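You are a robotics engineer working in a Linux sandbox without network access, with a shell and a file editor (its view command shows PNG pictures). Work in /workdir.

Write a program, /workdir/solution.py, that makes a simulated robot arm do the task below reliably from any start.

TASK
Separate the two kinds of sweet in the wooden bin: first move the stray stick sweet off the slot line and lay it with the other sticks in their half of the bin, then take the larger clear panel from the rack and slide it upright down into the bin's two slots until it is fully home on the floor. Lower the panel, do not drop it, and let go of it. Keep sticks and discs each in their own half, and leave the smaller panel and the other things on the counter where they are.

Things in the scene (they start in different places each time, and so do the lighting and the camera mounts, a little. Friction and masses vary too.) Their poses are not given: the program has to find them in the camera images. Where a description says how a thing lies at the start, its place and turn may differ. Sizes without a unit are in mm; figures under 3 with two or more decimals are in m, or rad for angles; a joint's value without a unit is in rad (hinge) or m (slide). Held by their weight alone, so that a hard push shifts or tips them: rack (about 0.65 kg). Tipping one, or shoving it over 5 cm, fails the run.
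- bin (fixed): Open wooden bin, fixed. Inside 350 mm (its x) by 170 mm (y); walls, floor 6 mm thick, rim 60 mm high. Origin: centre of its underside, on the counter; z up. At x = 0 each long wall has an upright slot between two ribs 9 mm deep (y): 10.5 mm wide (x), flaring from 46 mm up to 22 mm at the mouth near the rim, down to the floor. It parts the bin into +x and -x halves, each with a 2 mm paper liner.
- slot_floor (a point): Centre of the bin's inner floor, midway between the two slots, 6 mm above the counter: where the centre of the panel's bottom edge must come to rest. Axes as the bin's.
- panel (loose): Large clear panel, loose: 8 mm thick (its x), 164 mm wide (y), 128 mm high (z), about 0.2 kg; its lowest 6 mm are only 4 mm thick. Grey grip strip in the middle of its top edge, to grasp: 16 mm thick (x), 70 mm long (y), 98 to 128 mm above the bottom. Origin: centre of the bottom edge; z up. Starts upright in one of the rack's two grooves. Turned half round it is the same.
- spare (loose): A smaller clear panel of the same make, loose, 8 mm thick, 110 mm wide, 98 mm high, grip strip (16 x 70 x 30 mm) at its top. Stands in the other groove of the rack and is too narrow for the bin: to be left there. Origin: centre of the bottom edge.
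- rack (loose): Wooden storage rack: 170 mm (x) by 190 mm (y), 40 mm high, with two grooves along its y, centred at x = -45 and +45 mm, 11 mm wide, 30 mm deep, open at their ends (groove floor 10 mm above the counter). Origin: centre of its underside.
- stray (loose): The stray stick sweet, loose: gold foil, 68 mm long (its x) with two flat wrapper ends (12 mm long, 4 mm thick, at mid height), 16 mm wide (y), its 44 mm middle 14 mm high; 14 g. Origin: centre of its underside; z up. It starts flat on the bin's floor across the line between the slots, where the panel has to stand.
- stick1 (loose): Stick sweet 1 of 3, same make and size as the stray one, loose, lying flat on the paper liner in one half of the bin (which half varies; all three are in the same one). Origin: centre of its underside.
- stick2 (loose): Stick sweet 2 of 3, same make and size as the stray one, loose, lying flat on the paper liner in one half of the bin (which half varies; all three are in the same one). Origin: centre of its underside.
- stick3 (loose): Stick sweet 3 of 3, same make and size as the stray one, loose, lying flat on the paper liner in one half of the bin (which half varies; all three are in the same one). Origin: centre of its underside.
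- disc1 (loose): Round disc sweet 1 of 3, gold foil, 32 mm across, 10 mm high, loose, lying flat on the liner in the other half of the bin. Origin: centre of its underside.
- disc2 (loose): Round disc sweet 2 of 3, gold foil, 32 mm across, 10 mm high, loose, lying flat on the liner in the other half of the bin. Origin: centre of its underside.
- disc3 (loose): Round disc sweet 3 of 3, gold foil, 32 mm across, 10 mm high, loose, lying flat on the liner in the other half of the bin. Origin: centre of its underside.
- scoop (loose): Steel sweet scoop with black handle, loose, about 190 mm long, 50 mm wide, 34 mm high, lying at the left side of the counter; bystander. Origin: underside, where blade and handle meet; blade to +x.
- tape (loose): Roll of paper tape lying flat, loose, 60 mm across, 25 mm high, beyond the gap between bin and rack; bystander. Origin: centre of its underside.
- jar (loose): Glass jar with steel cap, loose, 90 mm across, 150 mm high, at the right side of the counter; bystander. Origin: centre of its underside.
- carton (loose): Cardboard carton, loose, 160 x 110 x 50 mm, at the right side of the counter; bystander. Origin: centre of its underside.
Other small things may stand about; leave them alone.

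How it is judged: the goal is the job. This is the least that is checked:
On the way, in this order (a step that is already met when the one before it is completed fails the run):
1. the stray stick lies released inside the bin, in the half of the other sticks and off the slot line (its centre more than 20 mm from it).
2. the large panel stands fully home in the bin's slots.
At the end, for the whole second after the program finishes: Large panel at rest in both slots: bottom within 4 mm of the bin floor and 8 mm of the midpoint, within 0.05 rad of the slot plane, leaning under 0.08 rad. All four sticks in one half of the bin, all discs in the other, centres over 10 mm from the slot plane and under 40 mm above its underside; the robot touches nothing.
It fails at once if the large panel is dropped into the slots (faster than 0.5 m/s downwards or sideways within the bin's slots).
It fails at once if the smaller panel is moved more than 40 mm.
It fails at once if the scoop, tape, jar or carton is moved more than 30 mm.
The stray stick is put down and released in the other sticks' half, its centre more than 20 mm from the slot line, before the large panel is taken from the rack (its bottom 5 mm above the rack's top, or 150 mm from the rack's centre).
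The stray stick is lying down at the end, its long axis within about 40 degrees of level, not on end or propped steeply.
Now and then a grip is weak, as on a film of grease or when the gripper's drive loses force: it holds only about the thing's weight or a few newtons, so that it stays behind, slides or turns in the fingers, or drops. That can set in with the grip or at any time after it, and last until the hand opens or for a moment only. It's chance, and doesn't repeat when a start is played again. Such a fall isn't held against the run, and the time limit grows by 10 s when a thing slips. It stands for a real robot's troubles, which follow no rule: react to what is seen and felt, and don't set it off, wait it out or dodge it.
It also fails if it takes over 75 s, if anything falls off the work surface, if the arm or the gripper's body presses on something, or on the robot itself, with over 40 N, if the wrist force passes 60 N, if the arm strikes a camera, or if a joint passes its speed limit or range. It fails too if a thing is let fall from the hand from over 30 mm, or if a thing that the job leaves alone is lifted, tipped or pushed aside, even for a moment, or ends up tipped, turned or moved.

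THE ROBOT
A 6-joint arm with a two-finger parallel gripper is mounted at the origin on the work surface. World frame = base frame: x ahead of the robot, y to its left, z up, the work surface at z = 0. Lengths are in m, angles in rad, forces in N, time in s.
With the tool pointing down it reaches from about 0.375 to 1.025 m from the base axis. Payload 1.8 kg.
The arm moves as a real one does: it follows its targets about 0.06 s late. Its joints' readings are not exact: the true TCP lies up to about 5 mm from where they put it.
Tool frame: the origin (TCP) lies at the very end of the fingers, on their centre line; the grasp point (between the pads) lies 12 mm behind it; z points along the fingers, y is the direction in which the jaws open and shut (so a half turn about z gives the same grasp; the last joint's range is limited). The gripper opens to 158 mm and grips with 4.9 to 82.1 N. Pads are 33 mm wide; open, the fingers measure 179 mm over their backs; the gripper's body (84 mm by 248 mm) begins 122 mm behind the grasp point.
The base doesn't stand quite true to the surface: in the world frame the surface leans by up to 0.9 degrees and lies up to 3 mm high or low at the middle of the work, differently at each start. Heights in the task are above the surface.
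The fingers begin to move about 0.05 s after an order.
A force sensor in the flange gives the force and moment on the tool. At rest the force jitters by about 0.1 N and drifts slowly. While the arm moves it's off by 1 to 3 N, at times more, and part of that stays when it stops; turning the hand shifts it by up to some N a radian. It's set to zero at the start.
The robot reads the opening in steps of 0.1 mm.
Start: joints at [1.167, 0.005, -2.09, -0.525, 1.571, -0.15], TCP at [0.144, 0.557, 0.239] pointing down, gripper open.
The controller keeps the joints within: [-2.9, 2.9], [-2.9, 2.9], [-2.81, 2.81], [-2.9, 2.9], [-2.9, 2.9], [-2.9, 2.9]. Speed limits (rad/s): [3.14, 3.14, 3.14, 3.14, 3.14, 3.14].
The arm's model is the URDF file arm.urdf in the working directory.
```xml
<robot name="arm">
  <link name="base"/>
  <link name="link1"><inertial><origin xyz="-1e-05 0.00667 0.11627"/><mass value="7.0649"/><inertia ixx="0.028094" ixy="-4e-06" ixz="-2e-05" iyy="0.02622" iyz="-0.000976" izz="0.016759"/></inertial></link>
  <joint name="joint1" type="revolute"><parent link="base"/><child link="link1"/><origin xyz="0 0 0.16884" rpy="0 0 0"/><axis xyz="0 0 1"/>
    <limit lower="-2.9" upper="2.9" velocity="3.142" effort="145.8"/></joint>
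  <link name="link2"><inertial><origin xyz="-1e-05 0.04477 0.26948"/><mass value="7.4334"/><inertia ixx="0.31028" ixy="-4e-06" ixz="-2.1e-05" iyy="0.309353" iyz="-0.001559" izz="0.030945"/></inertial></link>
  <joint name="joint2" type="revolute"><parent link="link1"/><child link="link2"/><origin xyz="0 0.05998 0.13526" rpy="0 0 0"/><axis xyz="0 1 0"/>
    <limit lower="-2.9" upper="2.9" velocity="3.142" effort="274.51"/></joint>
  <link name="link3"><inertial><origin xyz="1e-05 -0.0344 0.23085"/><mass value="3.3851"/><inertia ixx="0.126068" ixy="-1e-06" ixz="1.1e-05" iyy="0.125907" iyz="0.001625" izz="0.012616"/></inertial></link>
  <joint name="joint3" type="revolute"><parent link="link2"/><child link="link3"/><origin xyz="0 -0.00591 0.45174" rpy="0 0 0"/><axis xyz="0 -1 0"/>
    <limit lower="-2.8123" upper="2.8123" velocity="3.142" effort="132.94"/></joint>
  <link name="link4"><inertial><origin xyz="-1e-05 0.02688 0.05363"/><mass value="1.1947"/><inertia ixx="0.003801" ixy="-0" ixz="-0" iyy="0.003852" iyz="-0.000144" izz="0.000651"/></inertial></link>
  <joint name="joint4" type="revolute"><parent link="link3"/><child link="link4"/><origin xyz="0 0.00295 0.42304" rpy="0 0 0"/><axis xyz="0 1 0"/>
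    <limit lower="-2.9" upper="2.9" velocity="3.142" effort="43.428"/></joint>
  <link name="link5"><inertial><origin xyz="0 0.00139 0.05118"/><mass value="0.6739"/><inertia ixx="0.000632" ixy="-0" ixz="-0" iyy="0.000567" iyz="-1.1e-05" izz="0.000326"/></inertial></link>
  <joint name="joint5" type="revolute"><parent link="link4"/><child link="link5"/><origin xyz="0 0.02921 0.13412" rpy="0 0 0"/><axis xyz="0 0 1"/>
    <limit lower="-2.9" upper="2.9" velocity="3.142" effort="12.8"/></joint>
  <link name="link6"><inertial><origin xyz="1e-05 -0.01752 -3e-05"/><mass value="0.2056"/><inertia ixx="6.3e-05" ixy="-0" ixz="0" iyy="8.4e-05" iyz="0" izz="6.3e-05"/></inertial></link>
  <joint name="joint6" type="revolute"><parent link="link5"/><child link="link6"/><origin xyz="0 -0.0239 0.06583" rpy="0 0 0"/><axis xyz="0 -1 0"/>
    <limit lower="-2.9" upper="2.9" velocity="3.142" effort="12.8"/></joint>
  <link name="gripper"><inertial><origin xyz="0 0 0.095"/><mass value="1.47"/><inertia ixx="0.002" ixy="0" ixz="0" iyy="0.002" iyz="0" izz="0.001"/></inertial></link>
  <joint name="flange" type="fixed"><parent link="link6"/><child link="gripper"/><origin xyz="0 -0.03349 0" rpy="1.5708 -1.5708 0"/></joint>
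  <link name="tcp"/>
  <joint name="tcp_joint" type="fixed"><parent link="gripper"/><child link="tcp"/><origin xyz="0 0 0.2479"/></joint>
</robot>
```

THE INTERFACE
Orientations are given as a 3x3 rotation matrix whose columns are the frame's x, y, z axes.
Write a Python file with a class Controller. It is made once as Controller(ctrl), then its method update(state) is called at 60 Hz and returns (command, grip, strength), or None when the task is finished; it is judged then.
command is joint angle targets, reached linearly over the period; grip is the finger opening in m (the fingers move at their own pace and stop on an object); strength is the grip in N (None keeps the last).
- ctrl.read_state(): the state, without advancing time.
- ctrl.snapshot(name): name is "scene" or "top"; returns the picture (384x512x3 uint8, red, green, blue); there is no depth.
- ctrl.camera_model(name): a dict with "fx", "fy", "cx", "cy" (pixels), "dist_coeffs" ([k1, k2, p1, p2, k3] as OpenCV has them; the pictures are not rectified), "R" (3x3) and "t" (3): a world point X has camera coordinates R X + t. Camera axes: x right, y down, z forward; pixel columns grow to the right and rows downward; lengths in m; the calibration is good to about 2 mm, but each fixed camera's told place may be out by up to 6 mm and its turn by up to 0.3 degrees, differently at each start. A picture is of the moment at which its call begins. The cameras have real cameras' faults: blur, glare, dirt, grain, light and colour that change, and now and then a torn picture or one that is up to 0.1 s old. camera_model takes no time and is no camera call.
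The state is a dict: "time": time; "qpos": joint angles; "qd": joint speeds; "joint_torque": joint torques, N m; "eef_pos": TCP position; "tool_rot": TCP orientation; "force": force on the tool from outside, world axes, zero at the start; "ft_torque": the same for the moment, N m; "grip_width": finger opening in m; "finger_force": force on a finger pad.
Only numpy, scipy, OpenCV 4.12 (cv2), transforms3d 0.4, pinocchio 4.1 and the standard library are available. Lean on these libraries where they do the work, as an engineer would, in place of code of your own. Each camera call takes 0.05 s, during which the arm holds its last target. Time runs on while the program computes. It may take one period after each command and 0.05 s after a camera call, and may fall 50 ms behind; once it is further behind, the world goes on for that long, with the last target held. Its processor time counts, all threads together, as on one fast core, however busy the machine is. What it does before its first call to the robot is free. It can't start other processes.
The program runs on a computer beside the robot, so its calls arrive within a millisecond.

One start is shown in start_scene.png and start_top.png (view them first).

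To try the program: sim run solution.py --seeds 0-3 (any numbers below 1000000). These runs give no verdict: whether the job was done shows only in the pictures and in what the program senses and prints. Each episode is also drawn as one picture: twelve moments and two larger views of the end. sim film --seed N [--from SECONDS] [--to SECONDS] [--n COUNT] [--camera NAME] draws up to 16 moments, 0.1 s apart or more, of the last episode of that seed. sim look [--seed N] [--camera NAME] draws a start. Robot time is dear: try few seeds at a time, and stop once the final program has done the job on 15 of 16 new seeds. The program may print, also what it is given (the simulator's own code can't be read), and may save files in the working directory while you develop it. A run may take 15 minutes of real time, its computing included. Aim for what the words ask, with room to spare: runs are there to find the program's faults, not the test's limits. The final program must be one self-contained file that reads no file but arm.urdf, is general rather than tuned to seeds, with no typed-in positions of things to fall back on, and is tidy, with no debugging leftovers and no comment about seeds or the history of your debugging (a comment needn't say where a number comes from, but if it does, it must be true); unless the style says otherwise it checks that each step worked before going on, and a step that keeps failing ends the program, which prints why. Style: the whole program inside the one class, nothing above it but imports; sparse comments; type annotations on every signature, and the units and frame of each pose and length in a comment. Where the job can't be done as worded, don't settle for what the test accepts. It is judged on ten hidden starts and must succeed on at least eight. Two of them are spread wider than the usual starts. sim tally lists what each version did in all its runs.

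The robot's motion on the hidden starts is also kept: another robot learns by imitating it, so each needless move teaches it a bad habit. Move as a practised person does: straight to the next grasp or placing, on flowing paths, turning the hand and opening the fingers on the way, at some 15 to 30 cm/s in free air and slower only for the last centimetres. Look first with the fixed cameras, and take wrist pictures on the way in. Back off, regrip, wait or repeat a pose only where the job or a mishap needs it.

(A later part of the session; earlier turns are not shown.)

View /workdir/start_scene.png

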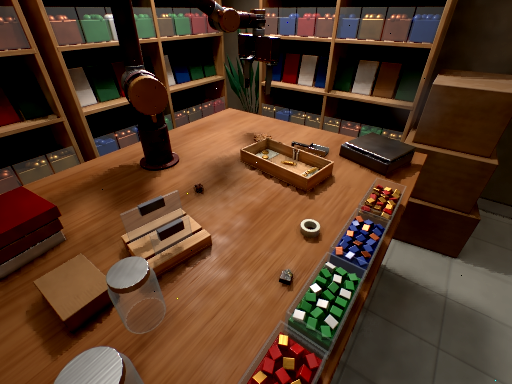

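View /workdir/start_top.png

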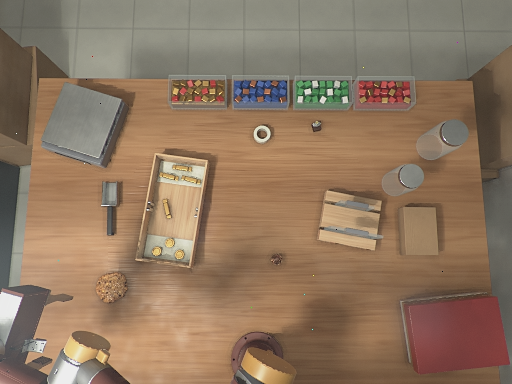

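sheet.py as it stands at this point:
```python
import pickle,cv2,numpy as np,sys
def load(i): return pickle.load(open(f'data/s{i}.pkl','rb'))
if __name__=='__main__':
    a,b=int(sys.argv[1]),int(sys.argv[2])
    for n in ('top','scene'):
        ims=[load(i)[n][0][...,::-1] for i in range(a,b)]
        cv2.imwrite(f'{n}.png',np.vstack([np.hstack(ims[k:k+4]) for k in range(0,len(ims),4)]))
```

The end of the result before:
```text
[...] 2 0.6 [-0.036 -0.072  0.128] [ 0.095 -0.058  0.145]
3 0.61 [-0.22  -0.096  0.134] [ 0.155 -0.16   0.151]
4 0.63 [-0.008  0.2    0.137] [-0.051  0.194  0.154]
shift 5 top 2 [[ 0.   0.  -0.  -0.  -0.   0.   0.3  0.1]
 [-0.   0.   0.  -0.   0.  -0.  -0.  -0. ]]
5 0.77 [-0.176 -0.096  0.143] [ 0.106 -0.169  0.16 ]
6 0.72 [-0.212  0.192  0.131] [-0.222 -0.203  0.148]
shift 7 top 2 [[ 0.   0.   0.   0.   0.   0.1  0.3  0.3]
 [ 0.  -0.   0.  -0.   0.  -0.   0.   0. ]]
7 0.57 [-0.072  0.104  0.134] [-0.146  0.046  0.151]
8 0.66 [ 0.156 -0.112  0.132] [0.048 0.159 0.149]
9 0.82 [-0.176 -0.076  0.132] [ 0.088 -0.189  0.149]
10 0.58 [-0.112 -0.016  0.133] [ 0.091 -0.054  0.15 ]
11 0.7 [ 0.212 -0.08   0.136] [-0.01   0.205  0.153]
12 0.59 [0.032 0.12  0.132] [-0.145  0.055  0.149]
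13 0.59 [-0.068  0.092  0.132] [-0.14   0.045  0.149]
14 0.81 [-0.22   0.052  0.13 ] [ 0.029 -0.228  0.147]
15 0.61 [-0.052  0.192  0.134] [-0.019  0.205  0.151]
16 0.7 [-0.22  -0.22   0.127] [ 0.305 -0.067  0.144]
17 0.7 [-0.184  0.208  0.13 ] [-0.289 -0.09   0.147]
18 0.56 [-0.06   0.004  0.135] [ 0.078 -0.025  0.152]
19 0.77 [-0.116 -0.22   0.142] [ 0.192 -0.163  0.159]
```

```bash
cd /workdir; cat > solution.py <<'E'
from collections import deque
from collections.abc import Callable, Generator
from itertools import product
from typing import Any

import cv2
import numpy as np
import pinocchio as pin
from scipy.interpolate import BPoly
from scipy.ndimage import convolve1d
from scipy.stats import qmc


class Controller:
    """Lays the stray stick with the other sticks, then slides the large panel into the bin's slots.

    Lengths are in m, angles in rad, forces in N. A pose is (x, y, z, yaw, pitch, roll).
    Poses of things are in the world as a camera sees it (the top one unless keyed by camera).
    Poses of the hand are in the world as the joint readings give it: origin at the TCP,
    x along the jaws' travel, z up the fingers. `offset` leads from the first world to the second.
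    """

    Model = tuple[np.ndarray, np.ndarray]  # edge pieces and opaque boxes, m, in the thing's frame
    Steps = Generator[None, None, Any]  # yields once per control period

    DT = 1 / 60
    TRIES = 4
    TOOL_AXES = np.array([[0.0, 1, 0], [1, 0, 0], [0, 0, -1]])  # in the hand's frame
    FLOOR, RIM = 0.006, 0.06  # m above the bin's underside
    LARGE, SMALL = (0.164, 0.128), (0.11, 0.098)  # panel width and height, m
    GRASP_HEIGHT = 0.096  # TCP above the panel's bottom edge, m
    FLANGE = 0.248  # force sensor above the TCP, m
    STICK_GRIP, PANEL_GRIP = 15.0, 45.0
    ACROSS = np.arange(-28, 29) / 4  # samples across an edge, pixels

    def __init__(self, ctrl: Any) -> None:
        cv2.setNumThreads(1)
        self.arm = pin.buildModelFromUrdf("arm.urdf")
        self.kinematics = self.arm.createData()
        self.scatter = qmc.Sobol(5, scramble=False).random(4096) * 2 - 1
        self.ctrl = ctrl
        self.cams = {name: ctrl.camera_model(name) for name in ("top", "scene")}
        self.state = ctrl.read_state()
        self.q = np.array(self.state["qpos"])
        self.hand = np.append(self._read_hand(), self.state["grip_width"])  # target pose and opening
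        self.trail = deque([self.hand.copy()] * 2, 2)
        self.wrenches = deque(maxlen=12)
        self.strength = self.STICK_GRIP
        self.offset = np.zeros(6)
        self.job = self._job()

    def update(self, state: dict) -> tuple[np.ndarray, float, float] | None:
        self.state = state
        self.wrenches.append(np.r_[state["force"], state["ft_torque"]])
        try:
            next(self.job)
        except StopIteration:
            return None
        except RuntimeError as reason:
            print(f"Stopped: {reason}")
            return None
        self.trail.append(self.hand.copy())
        self.q = self._joints(self.hand)
        return self.q, float(self.hand[6]), self.strength

    # The job

    def _job(self) -> Steps:
        stick = self._survey()
        yield
        for _ in range(self.TRIES):
            laid = yield from self._lay_stick(stick)
            yield from self._reach_panel() if laid else self._stand_aside()
            top = self._picture("top")
            stick = self._find_stray(top)
            if self.side * self._relative(self.bin["top"], stick)[0] > 0.035:
                break
        else:
            raise RuntimeError("the stray stick could not be laid with the others")
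        for attempt in range(self.TRIES):
            if attempt or not laid:
                yield from self._reach_panel()
                top = self._picture("top")
            grasp = yield from self._grip_panel(top)
            if grasp is not None:
                yield from self._insert_panel(grasp)
            yield from self._let_go()
            self.panel = self._find_panel()
            if self._is_home(self.panel):
                print("Done: the stick is with the others and the panel is home.")
                return
        raise RuntimeError("the panel could not be brought home")

    def _lay_stick(self, stick: np.ndarray) -> Steps:
        """Moves the stick beside the others. Returns whether it stayed in the hand until then."""
        bin_ = self.bin["top"]
        grasp, opening, cramped = self._stick_grasp(stick)
        if cramped:
            yield from self._follow(self._arc(grasp + self.offset + self._up(0.075), opening, self._clearance(), 0))
            self._sight_hand(self._picture("top"))
        sag = abs(np.sin(grasp[4])) / 2  # how far the lower fingertip hangs, per width over the fingers
        goal = grasp + self.offset + self._up(sag * (opening + 0.021) - 0.014)
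        unloaded = None

        def touched() -> bool:
            nonlocal unloaded
            if self.hand[2] > goal[2] + 0.028 or unloaded is None:
                unloaded = np.median(self.wrenches, 0)[2]
            return self.state["force"][2] - unloaded > (3 if self.hand[2] < goal[2] + 0.028 else 10)

        track = self._arc(goal, opening, self._clearance(), 0.09, last=0.022, creep=0.022)
        if not (yield from self._follow(track, touched)) or self.state["eef_pos"][2] > goal[2] + 0.035:
            print("The fingers did not meet the bin's floor where expected.")
            self.hand[2] = self.state["eef_pos"][2]
            self._sight_hand(self._picture("top"))
            return False
        self.offset[2] = self.state["eef_pos"][2] - sag * (opening + 0.021) - grasp[2]
        self.hand[2] = self.state["eef_pos"][2] + 0.002
        self.strength = self.STICK_GRIP
        yield from self._glide(self._up(-sag * (opening - 0.02)), 0.02, 0.2)
        self.hand[6] = 0
        yield
        self._sight_hand(self._picture("top"))
        yield from self._settle_fingers()

        place = self._compose(bin_, self._pose(self.side * 0.064, 0, self.FLOOR + 0.0015)) + self.offset
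        if self._is_empty() or (yield from self._follow(self._arc(place, 0, 0.014, 0.012, 0.018), self._is_empty)):
            print("The stick slipped from the fingers.")
            yield from self._brake()
            return False
        yield from self._glide(np.zeros(6), 0, 0.05)
        self.hand[6] = 0.024
        yield from self._glide(np.zeros(6), 0.024, 0.05)
        self._sight_hand(self._picture("top"))
        self.slot = self._compose(bin_, self._up(self.FLOOR)) + self.offset
        return True

    def _stick_grasp(self, stick: np.ndarray) -> tuple[np.ndarray, float, bool]:
        """Hand pose on the floor (top camera's world), opening (m), and whether a wall is close."""
        bin_ = self.bin["top"]
        options = [self._pose(*stick[:2], bin_[2] + self.FLOOR, stick[3] + turn) for turn in (-np.pi / 2, np.pi / 2)]
        grasp = min(options, key=lambda pose: self._turning([pose, bin_]))
        local = self._relative(bin_, grasp)
        across, along = abs(np.sin(local[3])), abs(np.cos(local[3]))
        room = 0.076 - abs(local[1]) - 0.0165 * along - 0.0105 * across  # m left for half the opening
        opening = float(np.clip(2 * (room - 0.014) / max(across, 0.01), 0.034, 0.056))
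        if self.jar is not None:
            x, y = self._relative(grasp, self.jar)[:2]
            if np.hypot(max(abs(x) - 0.124, 0), max(abs(y) - 0.042, 0)) < 0.045 + 0.018:
                grasp[4] = -0.22 * np.sign(x)  # raises the gripper's body over the jar
        return grasp, opening, opening < 0.046

    def _stand_aside(self) -> Steps:
        """Clears the top camera's view of the bin."""
        way = (self.rack["top"] - self.bin["top"])[:2]
        pose = self._pose(*self.bin["top"][:2] + 0.24 * way / np.linalg.norm(way), 0.19, self.bin["top"][3])
        yield from self._follow(self._arc(pose, 0.05, self._clearance(), 0))

    def _reach_panel(self) -> Steps:
        goal = self._compose(self.panel, self._up(self.GRASP_HEIGHT)) + self.offset
        unloaded = np.median(self.wrenches, 0)[2]
        track = self._arc(goal, 0.046, self._clearance(), 0.05, last=0.06)
        if (yield from self._follow(track, lambda: self.state["force"][2] - unloaded > 15)):
            self.hand[2] = self.state["eef_pos"][2] + 0.002

    def _grip_panel(self, top: np.ndarray) -> Steps:
        """Closes on the grip strip. Returns the hand's pose in the panel's frame, or None."""
        self._sight_hand(top)
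        panel = self.panel + self.offset
        aside = self._relative(panel, self.hand)[0]
        self.strength = self.PANEL_GRIP
        yield from self._glide(-aside * self._pose(np.cos(panel[3]), np.sin(panel[3]), 0), 0.022, 0.18)
        for _ in range(self.TRIES):
            self.hand[6] = 0
            yield from self._settle_fingers()
            if not 0.012 < self.state["grip_width"] < 0.02:
                print("The fingers missed the grip strip.")
                return None
            if not self._is_weak():
                return self._relative(panel, self._read_hand()) * [0, 1, 1, 0, 0, 0]
            print("The grip on the panel is weak; gripping again.")
            yield from self._glide(np.zeros(6), 0.03, 0.25)
        return None

    def _insert_panel(self, grasp: np.ndarray) -> Steps:
        """Carries the panel to the slots and lowers it to the floor, unless it is lost on the way."""
        depth = self.RIM - self.FLOOR
        home = self._compose(self.slot, grasp)
        start = self.hand.copy()
        unloaded = np.median(self.wrenches, 0)[2]
        weakened = False

        def interrupted() -> bool:
            nonlocal weakened
            weakened |= self._is_weak()
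            if weakened and self.hand[2] < start[2] + 0.025 and np.allclose(self.hand[:2], start[:2]):
                return True
            over_slot = np.linalg.norm(self.hand[:2] - home[:2]) < 0.002 and self.hand[2] < self.trail[0][2]
            pressed = self.state["force"][2] - unloaded > 7
            return self._is_empty() or over_slot and (pressed or self.hand[2] < home[2] + depth + 0.01)

        rise = max(home[2] + depth + 0.025 - start[2], 0.01)
        yield from self._follow(self._arc(home + self._up(depth - 0.01), 0, rise, 0.045, first=0.04, creep=0.022), interrupted)
        if self._is_empty():
            print("The panel slipped from the fingers.")
            yield from self._brake()
            return
        if np.linalg.norm(self.hand[:2] - home[:2]) > 0.002:
            print("The grip weakened; setting the panel back.")
            yield from self._brake()
            yield from self._follow(self._arc(start[:6], 0, 0, 0))
            return
        for _ in range(self.TRIES):
            if not weakened and (yield from self._slide_down(home, grasp)) or self._is_empty():
                return
            print("The panel may have shifted in the fingers; looking at it.")
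            yield from self._brake()
            panel = self._see_held_panel(grasp)
            if self._is_home(panel):
                return
            rise = self.bin["top"][2] + self.RIM + 0.008 + 0.082 * abs(panel[5]) - panel[2]
            home = self._compose(self._compose(self.bin["top"], self._up(self.FLOOR)) + self.offset,
                                 grasp := self._relative(panel + self.offset, self._read_hand()))
            yield from self._follow(self._arc(home + self._up(depth + 0.01), 0, max(rise, 0), 0, 0.005))
            weakened = False
        raise RuntimeError("the panel does not go into the slots")

    def _slide_down(self, home: np.ndarray, grasp: np.ndarray) -> Steps:
        """Lowers the panel, yielding to the ribs and the rim. Returns whether it met the floor."""
        axes = self._matrix(self._pose(0, 0, 0, home[3]))
        unloaded = np.median(self.wrenches, 0)
        lever = np.array([0, -grasp[1], -self.FLANGE - grasp[2]])  # sensor to the bottom edge, hand's frame
        speed, blocked, sidesteps = 0.03, 0, 0
        while not self._is_empty():
            wrench = np.mean(list(self.wrenches)[-2:], 0) - unloaded
            force = wrench[:3] @ axes
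            moment = wrench[3:] @ axes - np.cross(lever, force)
            height = self.state["eef_pos"][2] - home[2]
            pressed = force[2] > 2.5
            blocked = blocked + 1 if pressed else 0
            if abs(height) < 0.009 and blocked > 5 and abs(force[0]) < force[2]:
                self.hand[2] = self.state["eef_pos"][2]
                return True
            if blocked > 50 or height < -0.012 or sidesteps > 3:
                return False
            if blocked > 1 and height > 0.046 and abs(moment[0]) > 0.05 * force[2] and abs(force[0]) < 0.7 * force[2]:
                sidesteps += 1  # one corner is on the rim
                self.hand[2] = self.state["eef_pos"][2] + 0.0005
                yield from self._glide(np.r_[-0.0035 * np.sign(moment[0]) * axes[:, 1], 0, 0, 0], 0, 0.25)
                speed, blocked = 0.01, 0
                continue
            limit = 0.05 if 0.013 < height < 0.03 else 0.03 if height > 0.013 else 0.02
            speed = 0 if pressed else min(limit, speed + 0.2 * self.DT)
            push = np.r_[force[:2] - np.clip(force[:2], -1.2, 1.2), max(force[2] - 5, 0)]
            self.hand[:3] += (axes @ np.clip(push * [0.002, 0.002, 0.0008], -0.012, 0.012) - [0, 0, speed]) * self.DT
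            self.hand[3] += np.clip(0.2 * (moment[2] - np.clip(moment[2], -0.08, 0.08)), -0.05, 0.05) * self.DT
            yield
        return False

    def _let_go(self) -> Steps:
        self.hand[6] = 0.04
        yield from self._glide(np.zeros(6), 0.04, 0.15)
        rise = max(self.bin["top"][2] + self.offset[2] + 0.165 - self.hand[2], 0)
        if rise > 0.005:
            yield from self._follow(self._arc(self.hand[:6] + self._up(rise), 0.04, rise, 0, 0, last=0.1))

    def _is_home(self, panel: np.ndarray) -> bool:
        x, _, z, yaw, _, roll = self._relative(self.bin["top"], panel)
        return np.hypot(*(panel - self.bin["top"])[:2]) < 0.012 and z - self.FLOOR < 0.007 and abs(roll) < 0.08

    def _is_empty(self) -> bool:
        return self.state["grip_width"] < 0.003

    def _is_weak(self) -> bool:
        return self.state["finger_force"] < 0.3 * self.strength

    # Motion

    def _arc(self, goal: np.ndarray, opening: float, up: float, down: float, bow: float = 0.06,
             first: float = 0.08, last: float = 0.03, creep: float = 0.006) -> np.ndarray:
        """Hand targets, one per period: `up` m straight up, an arch of `bow`, `down` m straight down.

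        It leaves at `first` m/s and covers the final `creep` m at `last` m/s.
        """
        end = np.append(goal, opening)
        end[3] = self._unwrap(goal)
        lift = np.eye(7)[2]
        a, d = self.hand + up * lift, end + down * lift
        span = np.linalg.norm(d[:2] - a[:2])
        bow = min(bow, span / 2)
        b, c = a + bow * lift, d + bow * lift
        if up == 0 and span > 0.15:  # from up high: swing round the base and come in above the rack
            b = a + 0.45 * (d - a) * (1 - lift)
            b[:2] *= max(1, 0.55 / np.linalg.norm(b[:2]))
            c[2] = max(c[2], 0.22)
        arch = BPoly(np.array([a, b, c, d])[:, None], [0, 1])(np.linspace(0, 1, 200))
        path = np.vstack([np.linspace(self.hand, a, 60), arch, np.linspace(d, end, 120)])
        step = np.linalg.norm(np.diff(path[:, :3], axis=0), axis=1)
        gone = np.cumsum(step)
        speed = np.minimum(first + 3.5 * gone, last + 4.5 * np.maximum(gone[-1] - gone - creep, 0)).clip(0, 0.28)
        turn = np.linalg.norm(np.diff(path[:, 3:6], axis=0), axis=1)
        times = np.r_[0, np.cumsum(np.hypot(step / speed, turn / 1.9) + 1e-9)]
        ticks = np.arange(-0.11, times[-1] + 0.14, self.DT)
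        track = np.column_stack([np.interp(ticks, times, column) for column in path.T])
        window = np.hanning(17)
        return convolve1d(track, window / window.sum(), axis=0, mode="nearest")

    def _follow(self, track: np.ndarray, stop: Callable[[], bool] = bool) -> Steps:
        """Returns whether `stop` cut the track short."""
        for target in track:
            if stop():
                return True
            self.hand = target.copy()
            yield
        return False

    def _glide(self, move: np.ndarray, opening: float, seconds: float) -> Steps:
        """A short eased move (m and rad, world axes) while the fingers go to `opening` (m)."""
        ease = (1 - np.cos(np.linspace(0, np.pi, round(seconds / self.DT) + 1)[1:, None])) / 2
        yield from self._follow(self.hand + ease * np.append(move, opening - self.hand[6]))

    def _brake(self) -> Steps:
        step = (self.trail[1] - self.trail[0]) * (np.arange(7) < 6)
        yield from self._follow(self.hand + np.cumsum(np.linspace(1, 0, 10)[1:, None] * step, axis=0))

    def _settle_fingers(self) -> Steps:
        widths = deque(maxlen=5)
        for _ in range(60):
            yield
            widths.append(self.state["grip_width"])
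            if len(widths) == 5 and np.ptp(widths) < 0.0003 and (self.state["finger_force"] > 0.5 or self._is_empty()):
                return

    def _clearance(self) -> float:
        """How far the fingers must rise (m) to leave the bin or the grip strip they are beside."""
        beside_panel = self.hand[2] > 0.085 and np.linalg.norm((self.hand[:2] - self.panel[:2])) < 0.05
        return max((self.panel[2] + 0.15 if beside_panel else 0.072) - self.hand[2], 0)

    def _straight_yaw(self, pose: np.ndarray) -> float:
        """The hand's yaw at a place with the last joint in the middle of its range."""
        return np.arctan2(pose[1], pose[0]) - np.arcsin(0.086 / np.linalg.norm(pose[:2])) - np.pi / 2

    def _unwrap(self, pose: np.ndarray) -> float:
        middle = self._straight_yaw(pose)
        return middle + (pose[3] - middle + np.pi) % (2 * np.pi) - np.pi

    def _turning(self, poses: list[np.ndarray]) -> float:
        """How far the hand turns to visit the poses, with a penalty near the last joint's limits."""
        yaws = [self._unwrap(pose) for pose in poses]
        excess = sum(max(abs(yaw - self._straight_yaw(pose)) - 2.7, 0) for yaw, pose in zip(yaws, poses))
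        return np.abs(np.diff([self.hand[3], *yaws])).sum() + 100 * excess

    def _joints(self, hand: np.ndarray) -> np.ndarray:
        goal = pin.SE3(self._matrix(hand) @ self.TOOL_AXES, hand[:3].copy())
        tcp, q = self.arm.getFrameId("tcp"), self.q
        for _ in range(3):
            jacobian = pin.computeFrameJacobian(self.arm, self.kinematics, q, tcp)
            pin.framesForwardKinematics(self.arm, self.kinematics, q)
            error = pin.log(self.kinematics.oMf[tcp].actInv(goal)).vector
            q = q + np.linalg.solve(jacobian.T @ jacobian + 1e-5 * np.eye(6), jacobian.T @ error)
        q = np.clip(q, self.q - 2.7 * self.DT, self.q + 2.7 * self.DT)
        return np.clip(q, self.arm.lowerPositionLimit + 0.03, self.arm.upperPositionLimit - 0.03)

    def _read_hand(self) -> np.ndarray:
        return np.r_[self.state["eef_pos"], pin.rpy.matrixToRpy(self.state["tool_rot"] @ self.TOOL_AXES)[::-1]]

    # Finding things

    def _survey(self) -> np.ndarray:
        """Locates bin, rack, panel, jar and the sticks' half. Returns the stray stick's pose."""
        images = {cam: self._picture(cam, 3) for cam in self.cams}
        hues = self._hues(cv2.GaussianBlur(images["top"], (0, 0), 1))
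        hues = np.clip(hues - np.median(hues[::4, ::4], axis=(0, 1)), -0.05, 0.3)
        wood, liner, grey = (0.1, 0.02), (0.2, 0.12), (0.22, 0.2)
        self.bin = self._locate("bin", images, hues, self._bin_model(), self._template(
            (0.2, 0.11), 0.007, [(0, 0.181, 0.091, wood), (0.13, 0.042, 0.08, liner)]))
        self.rack = self._locate("rack", images, hues, self._rack_model(), self._template(
            (0.105, 0.115), 0.007, [(0, 0.085, 0.095, wood), (0.045, 0.012, 0.065, grey)]))

        # Both look the same turned half round: take the turns that suit the wrist.
        half_turn = self._pose(0, 0, 0, np.pi)
        flips = min(product((0, 1), repeat=2), key=lambda flip: self._turning(
            [self.bin["top"] + flip[0] * half_turn, self.rack["top"] + flip[1] * half_turn] * 2))
        for poses, flip in zip((self.bin, self.rack), flips):
            for pose in poses.values():
                pose += flip * half_turn

        fits = {(x, size): self._fit(images, self._panel_model(*size), self.rack, self._pose(x, 0, 0.01), (0.002, 0.02))
                for x in (-0.045, 0.045) for size in (self.LARGE, self.SMALL)}
        groove = max((-0.045, 0.045), key=lambda x: fits[x, self.LARGE][0] + fits[-x, self.SMALL][0])
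        self.groove = self._pose(groove, fits[groove, self.LARGE][1][1], 0.01)  # the panel in the rack's frame
        self.panel = self._compose(self.rack["top"], self.groove)

        self.side = max((-1, 1), key=lambda side: self._find_stick(images["top"], side * 0.13, 0.035)[0])
        stick = self._find_stray(images["top"])
        self.jar = self._find_jar(hues)
        return stick

    def _locate(self, name: str, images: dict, hues: np.ndarray, model: Model, template: np.ndarray) -> dict:
        """A thing's pose on the counter in each camera's world."""
        reachable = self._pose(0.57, 0, 0.04), (0.25, 0.5)
        likeness, pose = self._search(hues, *reachable, 0.007, template, np.radians(np.arange(-90, 90, 6)))
        world = dict.fromkeys(images, np.zeros(6))
        pose[2] = 0
        match, top = self._fit({"top": images["top"]}, model, world, pose, (0.014, 0.014, 0.006, 0.08))
        if likeness < 0.35 or match < 0.4:
            raise RuntimeError(f"the {name} cannot be found")
        _, scene = self._fit({"scene": images["scene"]}, model, world, top, (0.014, 0.014, 0.012, 0.012))
        # Each view fixes a direction better than a distance: slide both to where their rays pass closest.
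        rays = [pose[:3] + [0, 0, 0.04] - self._eye(cam) for cam, pose in (("top", top), ("scene", scene))]
        slides = np.linalg.lstsq(np.column_stack([rays[0], -rays[1]]), (scene - top)[:3])[0].clip(-0.02, 0.02)
        top[:3] += slides[0] * rays[0]
        scene[:3] += slides[1] * rays[1]
        return {"top": top, "scene": scene}

    def _find_stick(self, top: np.ndarray, x: float, reach: float) -> tuple[float, np.ndarray]:
        """The best match for a stick within `reach` m of `x` along the bin, and its pose."""
        gold = np.log(top + 5) @ np.float32([-0.4, 1.4, -1])
        pose = self._compose(self.bin["top"], self._pose(x, 0, self.FLOOR + 0.012))
        for area, step, yaws in (((reach, 0.07), 0.003, range(-90, 90, 10)), ((0.004, 0.004), 0.001, range(-6, 7, 2))):
            template = self._template((0.042, 0.016), step, [(0, 0.034, 0.008, (1,))])
            likeness, pose = self._search(gold, pose, area, step, template, np.radians(yaws))
        return likeness, pose

    def _find_stray(self, top: np.ndarray) -> np.ndarray:
        for _ in range(self.TRIES):
            likeness, pose = self._find_stick(top, -self.side * 0.03, 0.118)
            if likeness > 0.64:
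                return pose
            top = self._picture("top", 3)
        raise RuntimeError("the stray stick cannot be seen")

    def _find_jar(self, hues: np.ndarray) -> np.ndarray | None:
        """The pose of the jar's cap if it stands beside a long wall of the bin."""
        cap = cv2.circle(np.zeros((31, 31), np.float32), (15, 15), 11, 1, -1)
        strips = [self._compose(self.bin["top"], self._pose(0, y, 0.15)) for y in (-0.185, 0.185)]
        likeness, pose = max((self._search(hues.sum(-1), strip, (0.18, 0.05), 0.004, cap, [0]) for strip in strips),
                             key=lambda found: found[0])
        return pose if likeness > 0.68 else None

    def _find_panel(self) -> np.ndarray:
        """Where the large panel stands after it has left the hand: at the slots or in the rack."""
        model = self._panel_model(*self.LARGE)
        places = ((self.bin, self._up(self.FLOOR), (0.003, 0.004, 0.004)),
                  (self.rack, self.groove, (0.005, 0.02, 0.003, 0.03)),
                  (self.bin, self._up(0.035), (0.008, 0.025, 0.03, 0, 0, 0.35)))
        for _ in range(2):
            images = {cam: self._picture(cam, 2) for cam in self.cams}
            found = []
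            for base, guess, spread in places:
                match, pose = self._fit(images, model, base, guess, spread)
                found.append((match - 0.03 * len(found), self._compose(base["top"], pose)))
            match, pose = max(found, key=lambda fit: fit[0])
            if match > 0.38:
                return pose
        raise RuntimeError("the panel no longer stands upright in the rack or the bin")

    def _see_held_panel(self, grasp: np.ndarray) -> np.ndarray:
        images = {cam: self._picture(cam, 2) for cam in self.cams}
        expected = self._compose(self._read_hand() - self.offset, self._relative(grasp, np.zeros(6)))
        self._sight_hand(images["top"])
        base = self.bin
        guess = self._relative(base["top"], expected)
        _, pose = self._fit(images, self._panel_model(*self.LARGE), base, guess, (0.003, 0.025, 0.03, 0, 0, 0.25))
        return self._compose(base["top"], pose)

    def _sight_hand(self, top: np.ndarray) -> None:
        """Updates `offset` from the grey plate on top of the gripper's body."""
        hand = self._read_hand()
        edges = self._outline((-0.118, -0.024, 0.245), (0.118, 0.024, 0.245))
        contrast = np.repeat(self._hues(top)[..., :1] * 100 + 100, 3, axis=2)
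        base = {"top": hand - self.offset}
        match, pose = self._fit({"top": contrast}, self._model(edges, []), base, np.zeros(6), (0.016, 0.016), False)
        if match > 0.45:
            self.offset[:2] = (hand - self._compose(base["top"], pose))[:2]

    # Edge models: m, in the thing's frame

    def _bin_model(self) -> Model:
        edges = self._outline((-0.181, -0.091, 0), (0.181, 0.091, self.RIM))
        edges += self._outline((-0.175, -0.085, self.FLOOR), (0.175, 0.085, self.RIM))
        boxes = [((x - 0.003, -0.091, 0), (x + 0.003, 0.091, self.RIM)) for x in (-0.178, 0.178)]
        boxes += [((-0.181, y - 0.003, 0), (0.181, y + 0.003, self.RIM)) for y in (-0.088, 0.088)]
        return self._model(edges, boxes + [((-0.181, -0.091, 0), (0.181, 0.091, self.FLOOR))])

    def _rack_model(self) -> Model:
        spans = (-0.085, -0.0505), (-0.0395, 0.0395), (0.0505, 0.085)
        boxes = [((a, -0.095, 0), (b, 0.095, 0.04)) for a, b in spans]
        edges = [edge for box in boxes for edge in self._outline(*box)]
        return self._model(edges, boxes + [((-0.085, -0.095, 0), (0.085, 0.095, 0.01))])

    def _panel_model(self, width: float, height: float) -> Model:
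        strip = (-0.008, -0.035, height - 0.03), (0.008, 0.035, height)
        plate = self._outline((-0.004, -width / 2, 0.03), (0.004, width / 2, height))
        return self._model([(a, b) for a, b in plate if a[2] == height] + self._outline(*strip), [strip])

    @staticmethod
    def _outline(low: tuple, high: tuple) -> list:
        corners = np.unique(list(product(*zip(low, high))), axis=0)
        return [(a, b) for i, a in enumerate(corners) for b in corners[:i] if np.count_nonzero(a != b) == 1]

    @staticmethod
    def _model(edges: list, boxes: list) -> Model:
        pieces = []
        for a, b in edges:
            length = np.linalg.norm(b - a)
            if length > 0.012:
                knots = np.linspace(a, b, max(1, round(length / 0.04)) + 1)
                pieces += zip(knots[:-1], knots[1:])
        return np.array(pieces), np.reshape(boxes, (-1, 2, 3))

    def _arm_blobs(self, with_gripper: bool) -> np.ndarray:
        """Spheres (x, y, z, radius; m, top camera's world) that stand for what the arm hides."""
        pin.forwardKinematics(self.arm, self.kinematics, np.asarray(self.state["qpos"]))
        joints = [self.kinematics.oMi[i].translation for i in (3, 4, 5, 6)]
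        blobs = [(*p, 0.05) for a, b, n in zip(joints, joints[1:], (8, 3, 3)) for p in np.linspace(a, b, n)]
        hand = self._read_hand()
        blobs.append((*self._place(hand, (0, 0, 0.27)), 0.04))
        if with_gripper:
            blobs += [(*self._place(hand, (x, 0, z)), 0.04) for x in np.linspace(-0.1, 0.1, 5) for z in (0.165, 0.215)]
            blobs += [(*self._place(hand, (x * (self.state["grip_width"] / 2 + 0.008), 0, z)), 0.014)
                      for x in (-1, 1) for z in np.linspace(0.012, 0.12, 7)]
        return np.array(blobs) - np.append(self.offset[:3], 0)

    # Image matching

    def _fit(self, images: dict, model: Model, base: dict, guess: np.ndarray, spread: tuple,
             behind_gripper: bool = True) -> tuple[float, np.ndarray]:
        """Lays a model on the pictures' edges. Returns the match (0 to 1) and the pose in `base`'s frame.

        `spread` is how far each component of the pose may lie from `guess`; the others are fixed.
        """
        free = np.diag(np.pad(spread, (0, 6 - len(spread))))[np.flatnonzero(spread)]
        blobs = self._arm_blobs(behind_gripper)
        state = np.zeros(len(free))
        for scale in (1, 0.4, 0, 0):
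            pose = guess + state @ free
            views = [self._profiles(cam, image, model, base[cam], pose, free, blobs) for cam, image in images.items()]
            slopes, strength, weight = (np.concatenate(part) for part in zip(*views))
            if len(weight) < 3:
                return 0.0, guess
            rows = np.arange(len(weight))
            if scale:
                best = np.zeros((1, len(free)))
                for radius, count in ((scale, 4096 if len(free) > 2 else 512), (scale / 5, 96), (scale / 15, 96)):
                    tries = (best[:, None] + radius * self.scatter[:count, :len(free)]).reshape(-1, len(free))
                    index = np.rint((tries @ slopes.T - self.ACROSS[0]) * 4).astype(int).clip(0, len(self.ACROSS) - 1)
                    best = tries[np.argsort(strength[rows, index] @ weight)[:-13:-1]]
                state += best[0]
                continue
            peak = np.argmax(strength * (abs(self.ACROSS) <= 1), axis=1).clip(1)
            left, mid, right = (strength[rows, peak + k] for k in (-1, 0, 1))
            gap = self.ACROSS[peak] + np.clip((left - right) / np.minimum(left - 2 * mid + right, -1e-6), -1, 1) / 8
            trust = 25 * weight * mid ** 2 * (mid >= np.maximum(left, right))
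            move = np.zeros(len(free))
            for _ in range(5):
                weighted = slopes.T * trust / (1 + ((slopes @ move - gap) / 0.35) ** 2)
                move = np.linalg.solve(weighted @ slopes + np.eye(len(free)), weighted @ gap - state)
            state += move
        return float(np.average(strength[:, len(self.ACROSS) // 2], weights=weight)), guess + state @ free

    def _profiles(self, cam: str, image: np.ndarray, model: Model, base: np.ndarray, pose: np.ndarray,
                  free: np.ndarray, blobs: np.ndarray) -> tuple[np.ndarray, np.ndarray, np.ndarray]:
        """For each visible edge piece: its shift (pixels) per free motion, edge strength across it, weight."""
        pieces, boxes = model
        frame, eye = self._compose(base, pose), self._eye(cam)
        along = np.linspace(0.08, 0.92, 10)[:, None]
        points = pieces[:, :1] * (1 - along) + pieces[:, 1:] * along
        world = self._place(frame, points)

        probes = points[:, ::3, None, None]
        rays = (eye - frame[:3]) @ self._matrix(frame) - probes
        hits = (boxes + [[0.0003], [-0.0003]] - probes) / np.where(rays == 0, 1e-9, rays)
        hidden = (hits.min(3).max(-1).clip(0) < hits.max(3).min(-1)).any(-1)
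        sight = world[:, ::3] - eye
        reach = np.linalg.norm(sight, axis=-1, keepdims=True)
        depth = sight / reach @ (blobs[:, :3] - eye).T
        hidden |= ((((blobs[:, :3] - eye) ** 2).sum(1) - depth ** 2 < blobs[:, 3] ** 2) & (depth < reach)).any(-1)

        pixels = self._project(cam, world)
        tangent = pixels[:, -1] - pixels[:, 0]
        length = np.linalg.norm(tangent, axis=1)
        keep = (hidden.sum(1) < 2) & (length > 2)
        if not keep.any():
            return np.empty((0, len(free))), np.empty((0, len(self.ACROSS))), np.empty(0)
        normal = tangent[keep, ::-1] * [1, -1] / length[keep, None]
        samples = pixels[keep, None] + normal[:, None, None] * self.ACROSS[:, None, None]
        colours = cv2.remap(image, samples.reshape(len(samples), -1, 2).astype(np.float32), None, cv2.INTER_CUBIC)
        colours = colours.reshape(len(samples), len(self.ACROSS), -1, 3).mean(2)
        change = np.linalg.norm(colours[:, 4:] - colours[:, :-4], axis=-1) / (colours.mean((1, 2))[:, None] + 10)
        middles = np.array([self._project(cam, self._place(base, self._place(pose + nudge, points[keep].mean(1))))
                            for nudge in (np.zeros(6), *free / 100)])
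        slopes = ((middles[1:] - middles[0]) * normal).sum(-1).T * 100
        return slopes, np.pad(change / (change + 0.15), ((0, 0), (2, 2))), np.sqrt(length[keep] / 10)

    def _search(self, image: np.ndarray, centre: np.ndarray, area: tuple, step: float, template: np.ndarray,
                yaws: Any) -> tuple[float, np.ndarray]:
        """Best correlation and pose of a template (`step` m per cell) within +-`area` m of `centre`."""
        margin = np.array(template.shape[:2]) // 2
        grid = self._grid(np.add(area, np.hypot(*margin) * step), step)
        view = cv2.remap(image, self._project("top", self._place(centre, grid)).astype(np.float32), None,
                         cv2.INTER_LINEAR, borderMode=cv2.BORDER_REPLICATE)
        inside = (np.abs(grid[..., :2]) <= area).all(-1).astype(np.uint8)
        best = -1.0, centre
        for yaw in yaws:
            turn = np.array([[np.cos(yaw), np.sin(yaw)], [-np.sin(yaw), np.cos(yaw)]])
            half = np.ceil(np.abs(turn) @ area / step).astype(int)
            turned, allowed = (
                cv2.warpAffine(source, np.c_[turn, np.array(source.shape[1::-1]) // 2 - turn @ size[::-1]],
                               2 * size[::-1] + 1, flags=cv2.INTER_LINEAR | cv2.WARP_INVERSE_MAP)
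                for source, size in ((view, half + margin), (inside, half)))
            _, score, _, peak = cv2.minMaxLoc(cv2.matchTemplate(turned, template, cv2.TM_CCOEFF_NORMED), allowed)
            if score > best[0]:
                best = score, self._compose(centre + self._pose(0, 0, 0, yaw), self._pose(*(peak[::-1] - half) * step, 0))
        return best

    def _template(self, half: tuple, step: float, patches: list) -> np.ndarray:
        """A plan view of +-`half` m, painted with (|x|, half length, half width, colour) patches."""
        x, y, _ = np.abs(self._grid(half, step)).transpose(2, 0, 1)
        template = np.zeros(x.shape + (len(patches[0][3]),), np.float32)
        for middle, length, width, colour in patches:
            cover = np.clip((length - abs(x - middle)) / step + 0.5, 0, 1) * np.clip((width - y) / step + 0.5, 0, 1)
            template += cover[..., None] * (np.float32(colour) - template)
        return cv2.GaussianBlur(template, (0, 0), 0.6)

    @staticmethod
    def _grid(half: Any, step: float) -> np.ndarray:
        x, y = np.meshgrid(*(np.arange(-round(h / step), round(h / step) + 1) * step for h in half), indexing="ij")
        return np.dstack([x, y, 0 * x])

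    def _picture(self, cam: str, count: int = 1) -> np.ndarray:
        return np.mean([self.ctrl.snapshot(cam) for _ in range(count)], axis=0, dtype=np.float32)

    @staticmethod
    def _hues(image: np.ndarray) -> np.ndarray:
        """log(green / red) and log(blue / green), which hardly change with the light's strength."""
        return np.diff(np.log(image + 5), axis=-1)

    # Geometry

    def _project(self, cam: str, points: np.ndarray) -> np.ndarray:
        """Pixels of points (m, world)."""
        model = self.cams[cam]
        local = points @ model["R"].T + model["t"]
        flat = local[..., :2] / local[..., 2:]
        r2 = (flat ** 2).sum(-1, keepdims=True)
        k1, k2, _, _, k3 = model["dist_coeffs"]
        return flat * (1 + r2 * (k1 + r2 * (k2 + r2 * k3))) * [model["fx"], model["fy"]] + [model["cx"], model["cy"]]

    def _eye(self, cam: str) -> np.ndarray:
        return -self.cams[cam]["R"].T @ self.cams[cam]["t"]

    @staticmethod
    def _pose(x: float, y: float, z: float, yaw: float = 0) -> np.ndarray:
        return np.array([x, y, z, yaw, 0, 0], float)

    def _up(self, z: float) -> np.ndarray:
        return self._pose(0, 0, z)

    @staticmethod
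    def _matrix(pose: np.ndarray) -> np.ndarray:
        return pin.rpy.rpyToMatrix(pose[5], pose[4], pose[3])

    def _place(self, frame: np.ndarray, points: Any) -> np.ndarray:
        """Points (m) given in `frame`, expressed in its parent."""
        return np.asarray(points) @ self._matrix(frame).T + frame[:3]

    def _compose(self, frame: np.ndarray, pose: np.ndarray) -> np.ndarray:
        """A pose given in `frame`, expressed in its parent."""
        return np.r_[self._place(frame, pose[:3]), pin.rpy.matrixToRpy(self._matrix(frame) @ self._matrix(pose))[::-1]]

    def _relative(self, frame: np.ndarray, pose: np.ndarray) -> np.ndarray:
        """A pose given in the parent of `frame`, expressed in `frame`."""
        axes = self._matrix(frame)
        return np.r_[(pose[:3] - frame[:3]) @ axes, pin.rpy.matrixToRpy(axes.T @ self._matrix(pose))[::-1]]
E
cat > off.py <<'E'
import pickle,numpy as np,time,cv2,solution,glob,sys
np.set_printoptions(suppress=True,linewidth=220,precision=1)
class C:
    def __init__(s,d): s.d=d;s.k=0
    def camera_model(s,n): return s.d[n+'_cam']
    def read_state(s): return s.d['state']
    def snapshot(s,n): s.k+=1;return s.d[n][s.k%3]
if __name__=='__main__':
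  for i in range(20):
    d=pickle.load(open(f'data/s{i}.pkl','rb'));c=solution.Controller(C(d))
    t=time.process_time();st=c._survey();t=time.process_time()-t
    g,o,cr=c._stick_grasp(st);b=c.bin['top']
    print(i,'%.2f'%t,b[:4]*1e3,(c.bin['scene']-b)[:4]*1e3,c.rack['top'][:4]*1e3,(c.rack['scene']-c.rack['top'])[:4]*1e3,c.groove[:2]*1e3,c.side,c._relative(b,g)[[0,1,3,4]]*1e3,round(o,3),cr,None if c.jar is None else c._relative(b,c.jar)[:2]*1e3)
E
python3 off.py
```

```text
0 0.93 [ 554.6  173.5   12.9 -295.4] [-4.4 -3.2 -1.2 -5.4] [ 609.7 -175.7    7.   186.2] [-4.6 -4.4 -0.4  4. ] [45.   5.9] 1 [ -3.   13.3 523.6  -0. ] 0.056 False None
1 0.95 [ 489.5 -238.4   -9.9  272.3] [ -3.1  -3.5   0.4 -11.3] [447.7 189.8  -6.3 -54.5] [-0.2 -3.   0.9 -2.4] [45.   3.4] -1 [   12.    -9. -1501.     0.] 0.056 False [  44. -201.]
2 0.91 [ 551.1  179.5    5.1 -246. ] [-4.6 -3.4 -1.2  6.8] [ 430.4 -269.2    0.5 -603.1] [-1.7 -2.3  0.4 11. ] [-45.   -1.1] -1 [  26.4  -14.7 1466.1   -0. ] 0.056 False [-104.  233.]
3 0.81 [ 446.7 -306.4   -2.3   45.8] [ 1.2  1.5 -0.3 14.2] [578.8 295.8  -0.8 -68.4] [-1.  -0.7 -0.4  4. ] [-45.    7.8] 1 [ -48.6  -31.7 -977.4    0. ] 0.034 True [ 164. -177.]
4 0.83 [ 533.6  268.3    5.5 -259.9] [ 2.   1.4  0.6 -8.2] [ 528.5 -188.1    6.1 -156.6] [ 1.6  1.8 -0.   2. ] [-45.   -6.2] -1 [  4.4   1.5 244.3  -0. ] 0.056 False None
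5 0.82 [ 458.7 -338.5   -8.2 -133.4] [-0.5 -0.7  0.1  6.6] [ 523.1  351.5    3.5 -331.2] [-2.1 -1.3 -0.7 16. ] [45.  -9.7] 1 [    4.      4.  -1535.9     0. ] 0.056 False [ 108. -173.]
6 1.02 [487.8 301.    3.5 -74.9] [ 2.4  1.6  0.6 -4.3] [501.8 -83.4   4.  240.9] [2.3 2.1 0.1 1.2] [ 45. -10.] -1 [  10.4  -36.1 1326.5 -220. ] 0.034 True [  4. 137.]
7 1.01 [ 533.6 -149.3    2.9 -163.7] [ 0.7  0.7  0.  -1.9] [443.4 218.1   4.2 451.9] [2.6 1.9 0.6 1.2] [45.  -3.2] 1 [-24.2   8.7 663.2  -0. ] 0.056 False None
8 1.03 [501.2 284.1  -7.1 169. ] [ 3.6  2.5  0.9 -7.5] [ 491.8 -281.7   -4.3 -292.4] [ 3.7  4.6 -0.8  1.1] [-45.    5.4] 1 [    9.    -29.6 -1151.9     0. ] 0.035 True [ 48. 157.]
9 1.02 [ 519.9 -260.2    7.1  165.6] [-4.  -4.9  0.6 -5.5] [545.3 210.8   7.   -5.5] [-6.7 -4.8 -1.8  0.3] [-45.   -2.5] -1 [   -1.    -16.  -1535.9  -220. ] 0.056 False [  80. -185.]
10 1.03 [ 551.8  137.4    3.  -216.6] [ 3.6  2.5  0.8 -3.2] [ 498.8 -239.     0.8  461. ] [ 3.   3.4 -0.4  6. ] [45.  -4.9] -1 [  -2.7    9.2 -733.     0. ] 0.056 False None
11 1.02 [ 464.9  270.    -7.2 -279.4] [-0.3 -0.2 -0.1  2.6] [ 544.3 -162.3   -5.6   65.5] [-0.7 -0.7 -0.  -3. ] [-45.   -2.9] -1 [   26.6   -18.1 -1047.2     0. ] 0.056 False [ -8. 209.]
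12 1.04 [ 538.5 -177.5   -4.8 -197.6] [-0.6 -0.6  0.   8.6] [616.2 344.4  -7.4 161.9] [-1.9 -1.1 -0.7 -4. ] [-45.    2.4] 1 [  -29.3    10.  -1710.4     0. ] 0.056 False None
13 1.04 [ 546.5 -114.6    0.9 -144.1] [-4.6 -4.5 -0.2 -4.5] [ 637.5  237.2    2.  -314.1] [-6.2 -3.9 -2.   1.1] [45.   9.2] 1 [-35.3  -0.8 523.6  -0. ] 0.056 False None
14 1.04 [ 545.4 -212.3    1.3  217.4] [-1.8 -1.9  0.1  3.4] [ 555.    99.9    0.7 -251. ] [-1.7 -1.3 -0.4 -1.1] [-45.    4.3] 1 [    2.     -3.2 -1221.7     0. ] 0.056 False [  32. -233.]
15 1.04 [ 508.4  227.6   -0.7 -274.2] [ 0.3 -4.   1.5 -2.4] [ 559.5 -150.1   -7.8 -315.5] [-1.8 -1.7 -0.1  7.5] [45.   4.5] -1 [ 19.1   9.9 -69.8   0. ] 0.056 False [-20. 205.]
16 1.01 [ 461.3 -354.9    2.3  -93.2] [ 6.9  9.8 -2.2 -1.2] [560.9  99.3  -0.6 178.6] [ 7.3  5.6  1.7 -1.8] [45.   5.6] 1 [  -2.6  -17.7 -942.5    0. ] 0.056 False None
17 0.81 [548.3 192.9  -5.4 -80.7] [1.3 0.9 0.3 7.5] [ 442.1 -247.6  -11.  -424.6] [ 0.5  0.6 -0.1  3.2] [45.   2.4] 1 [ -18.   -25.3 1082.1   -0. ] 0.045 True [-12. 233.]
18 0.85 [ 563.9 -117.7   -2.4 -252.8] [0.  0.  0.  4.9] [573.9 300.   -1.9 -65.7] [1.5 0.9 0.5 1.1] [45.  -6.8] -1 [  37.5   19.9 -767.9    0. ] 0.056 False None
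19 0.78 [ 474.6 -282.9   -0.3 -262.3] [-5.1 -6.7  1.   1.8] [ 468.3  162.8    4.5 -126.2] [-5.9 -4.8 -1.2  6.4] [45.  -7.7] -1 [   -4.3   -10.2 -1745.3     0. ] 0.056 False None
```

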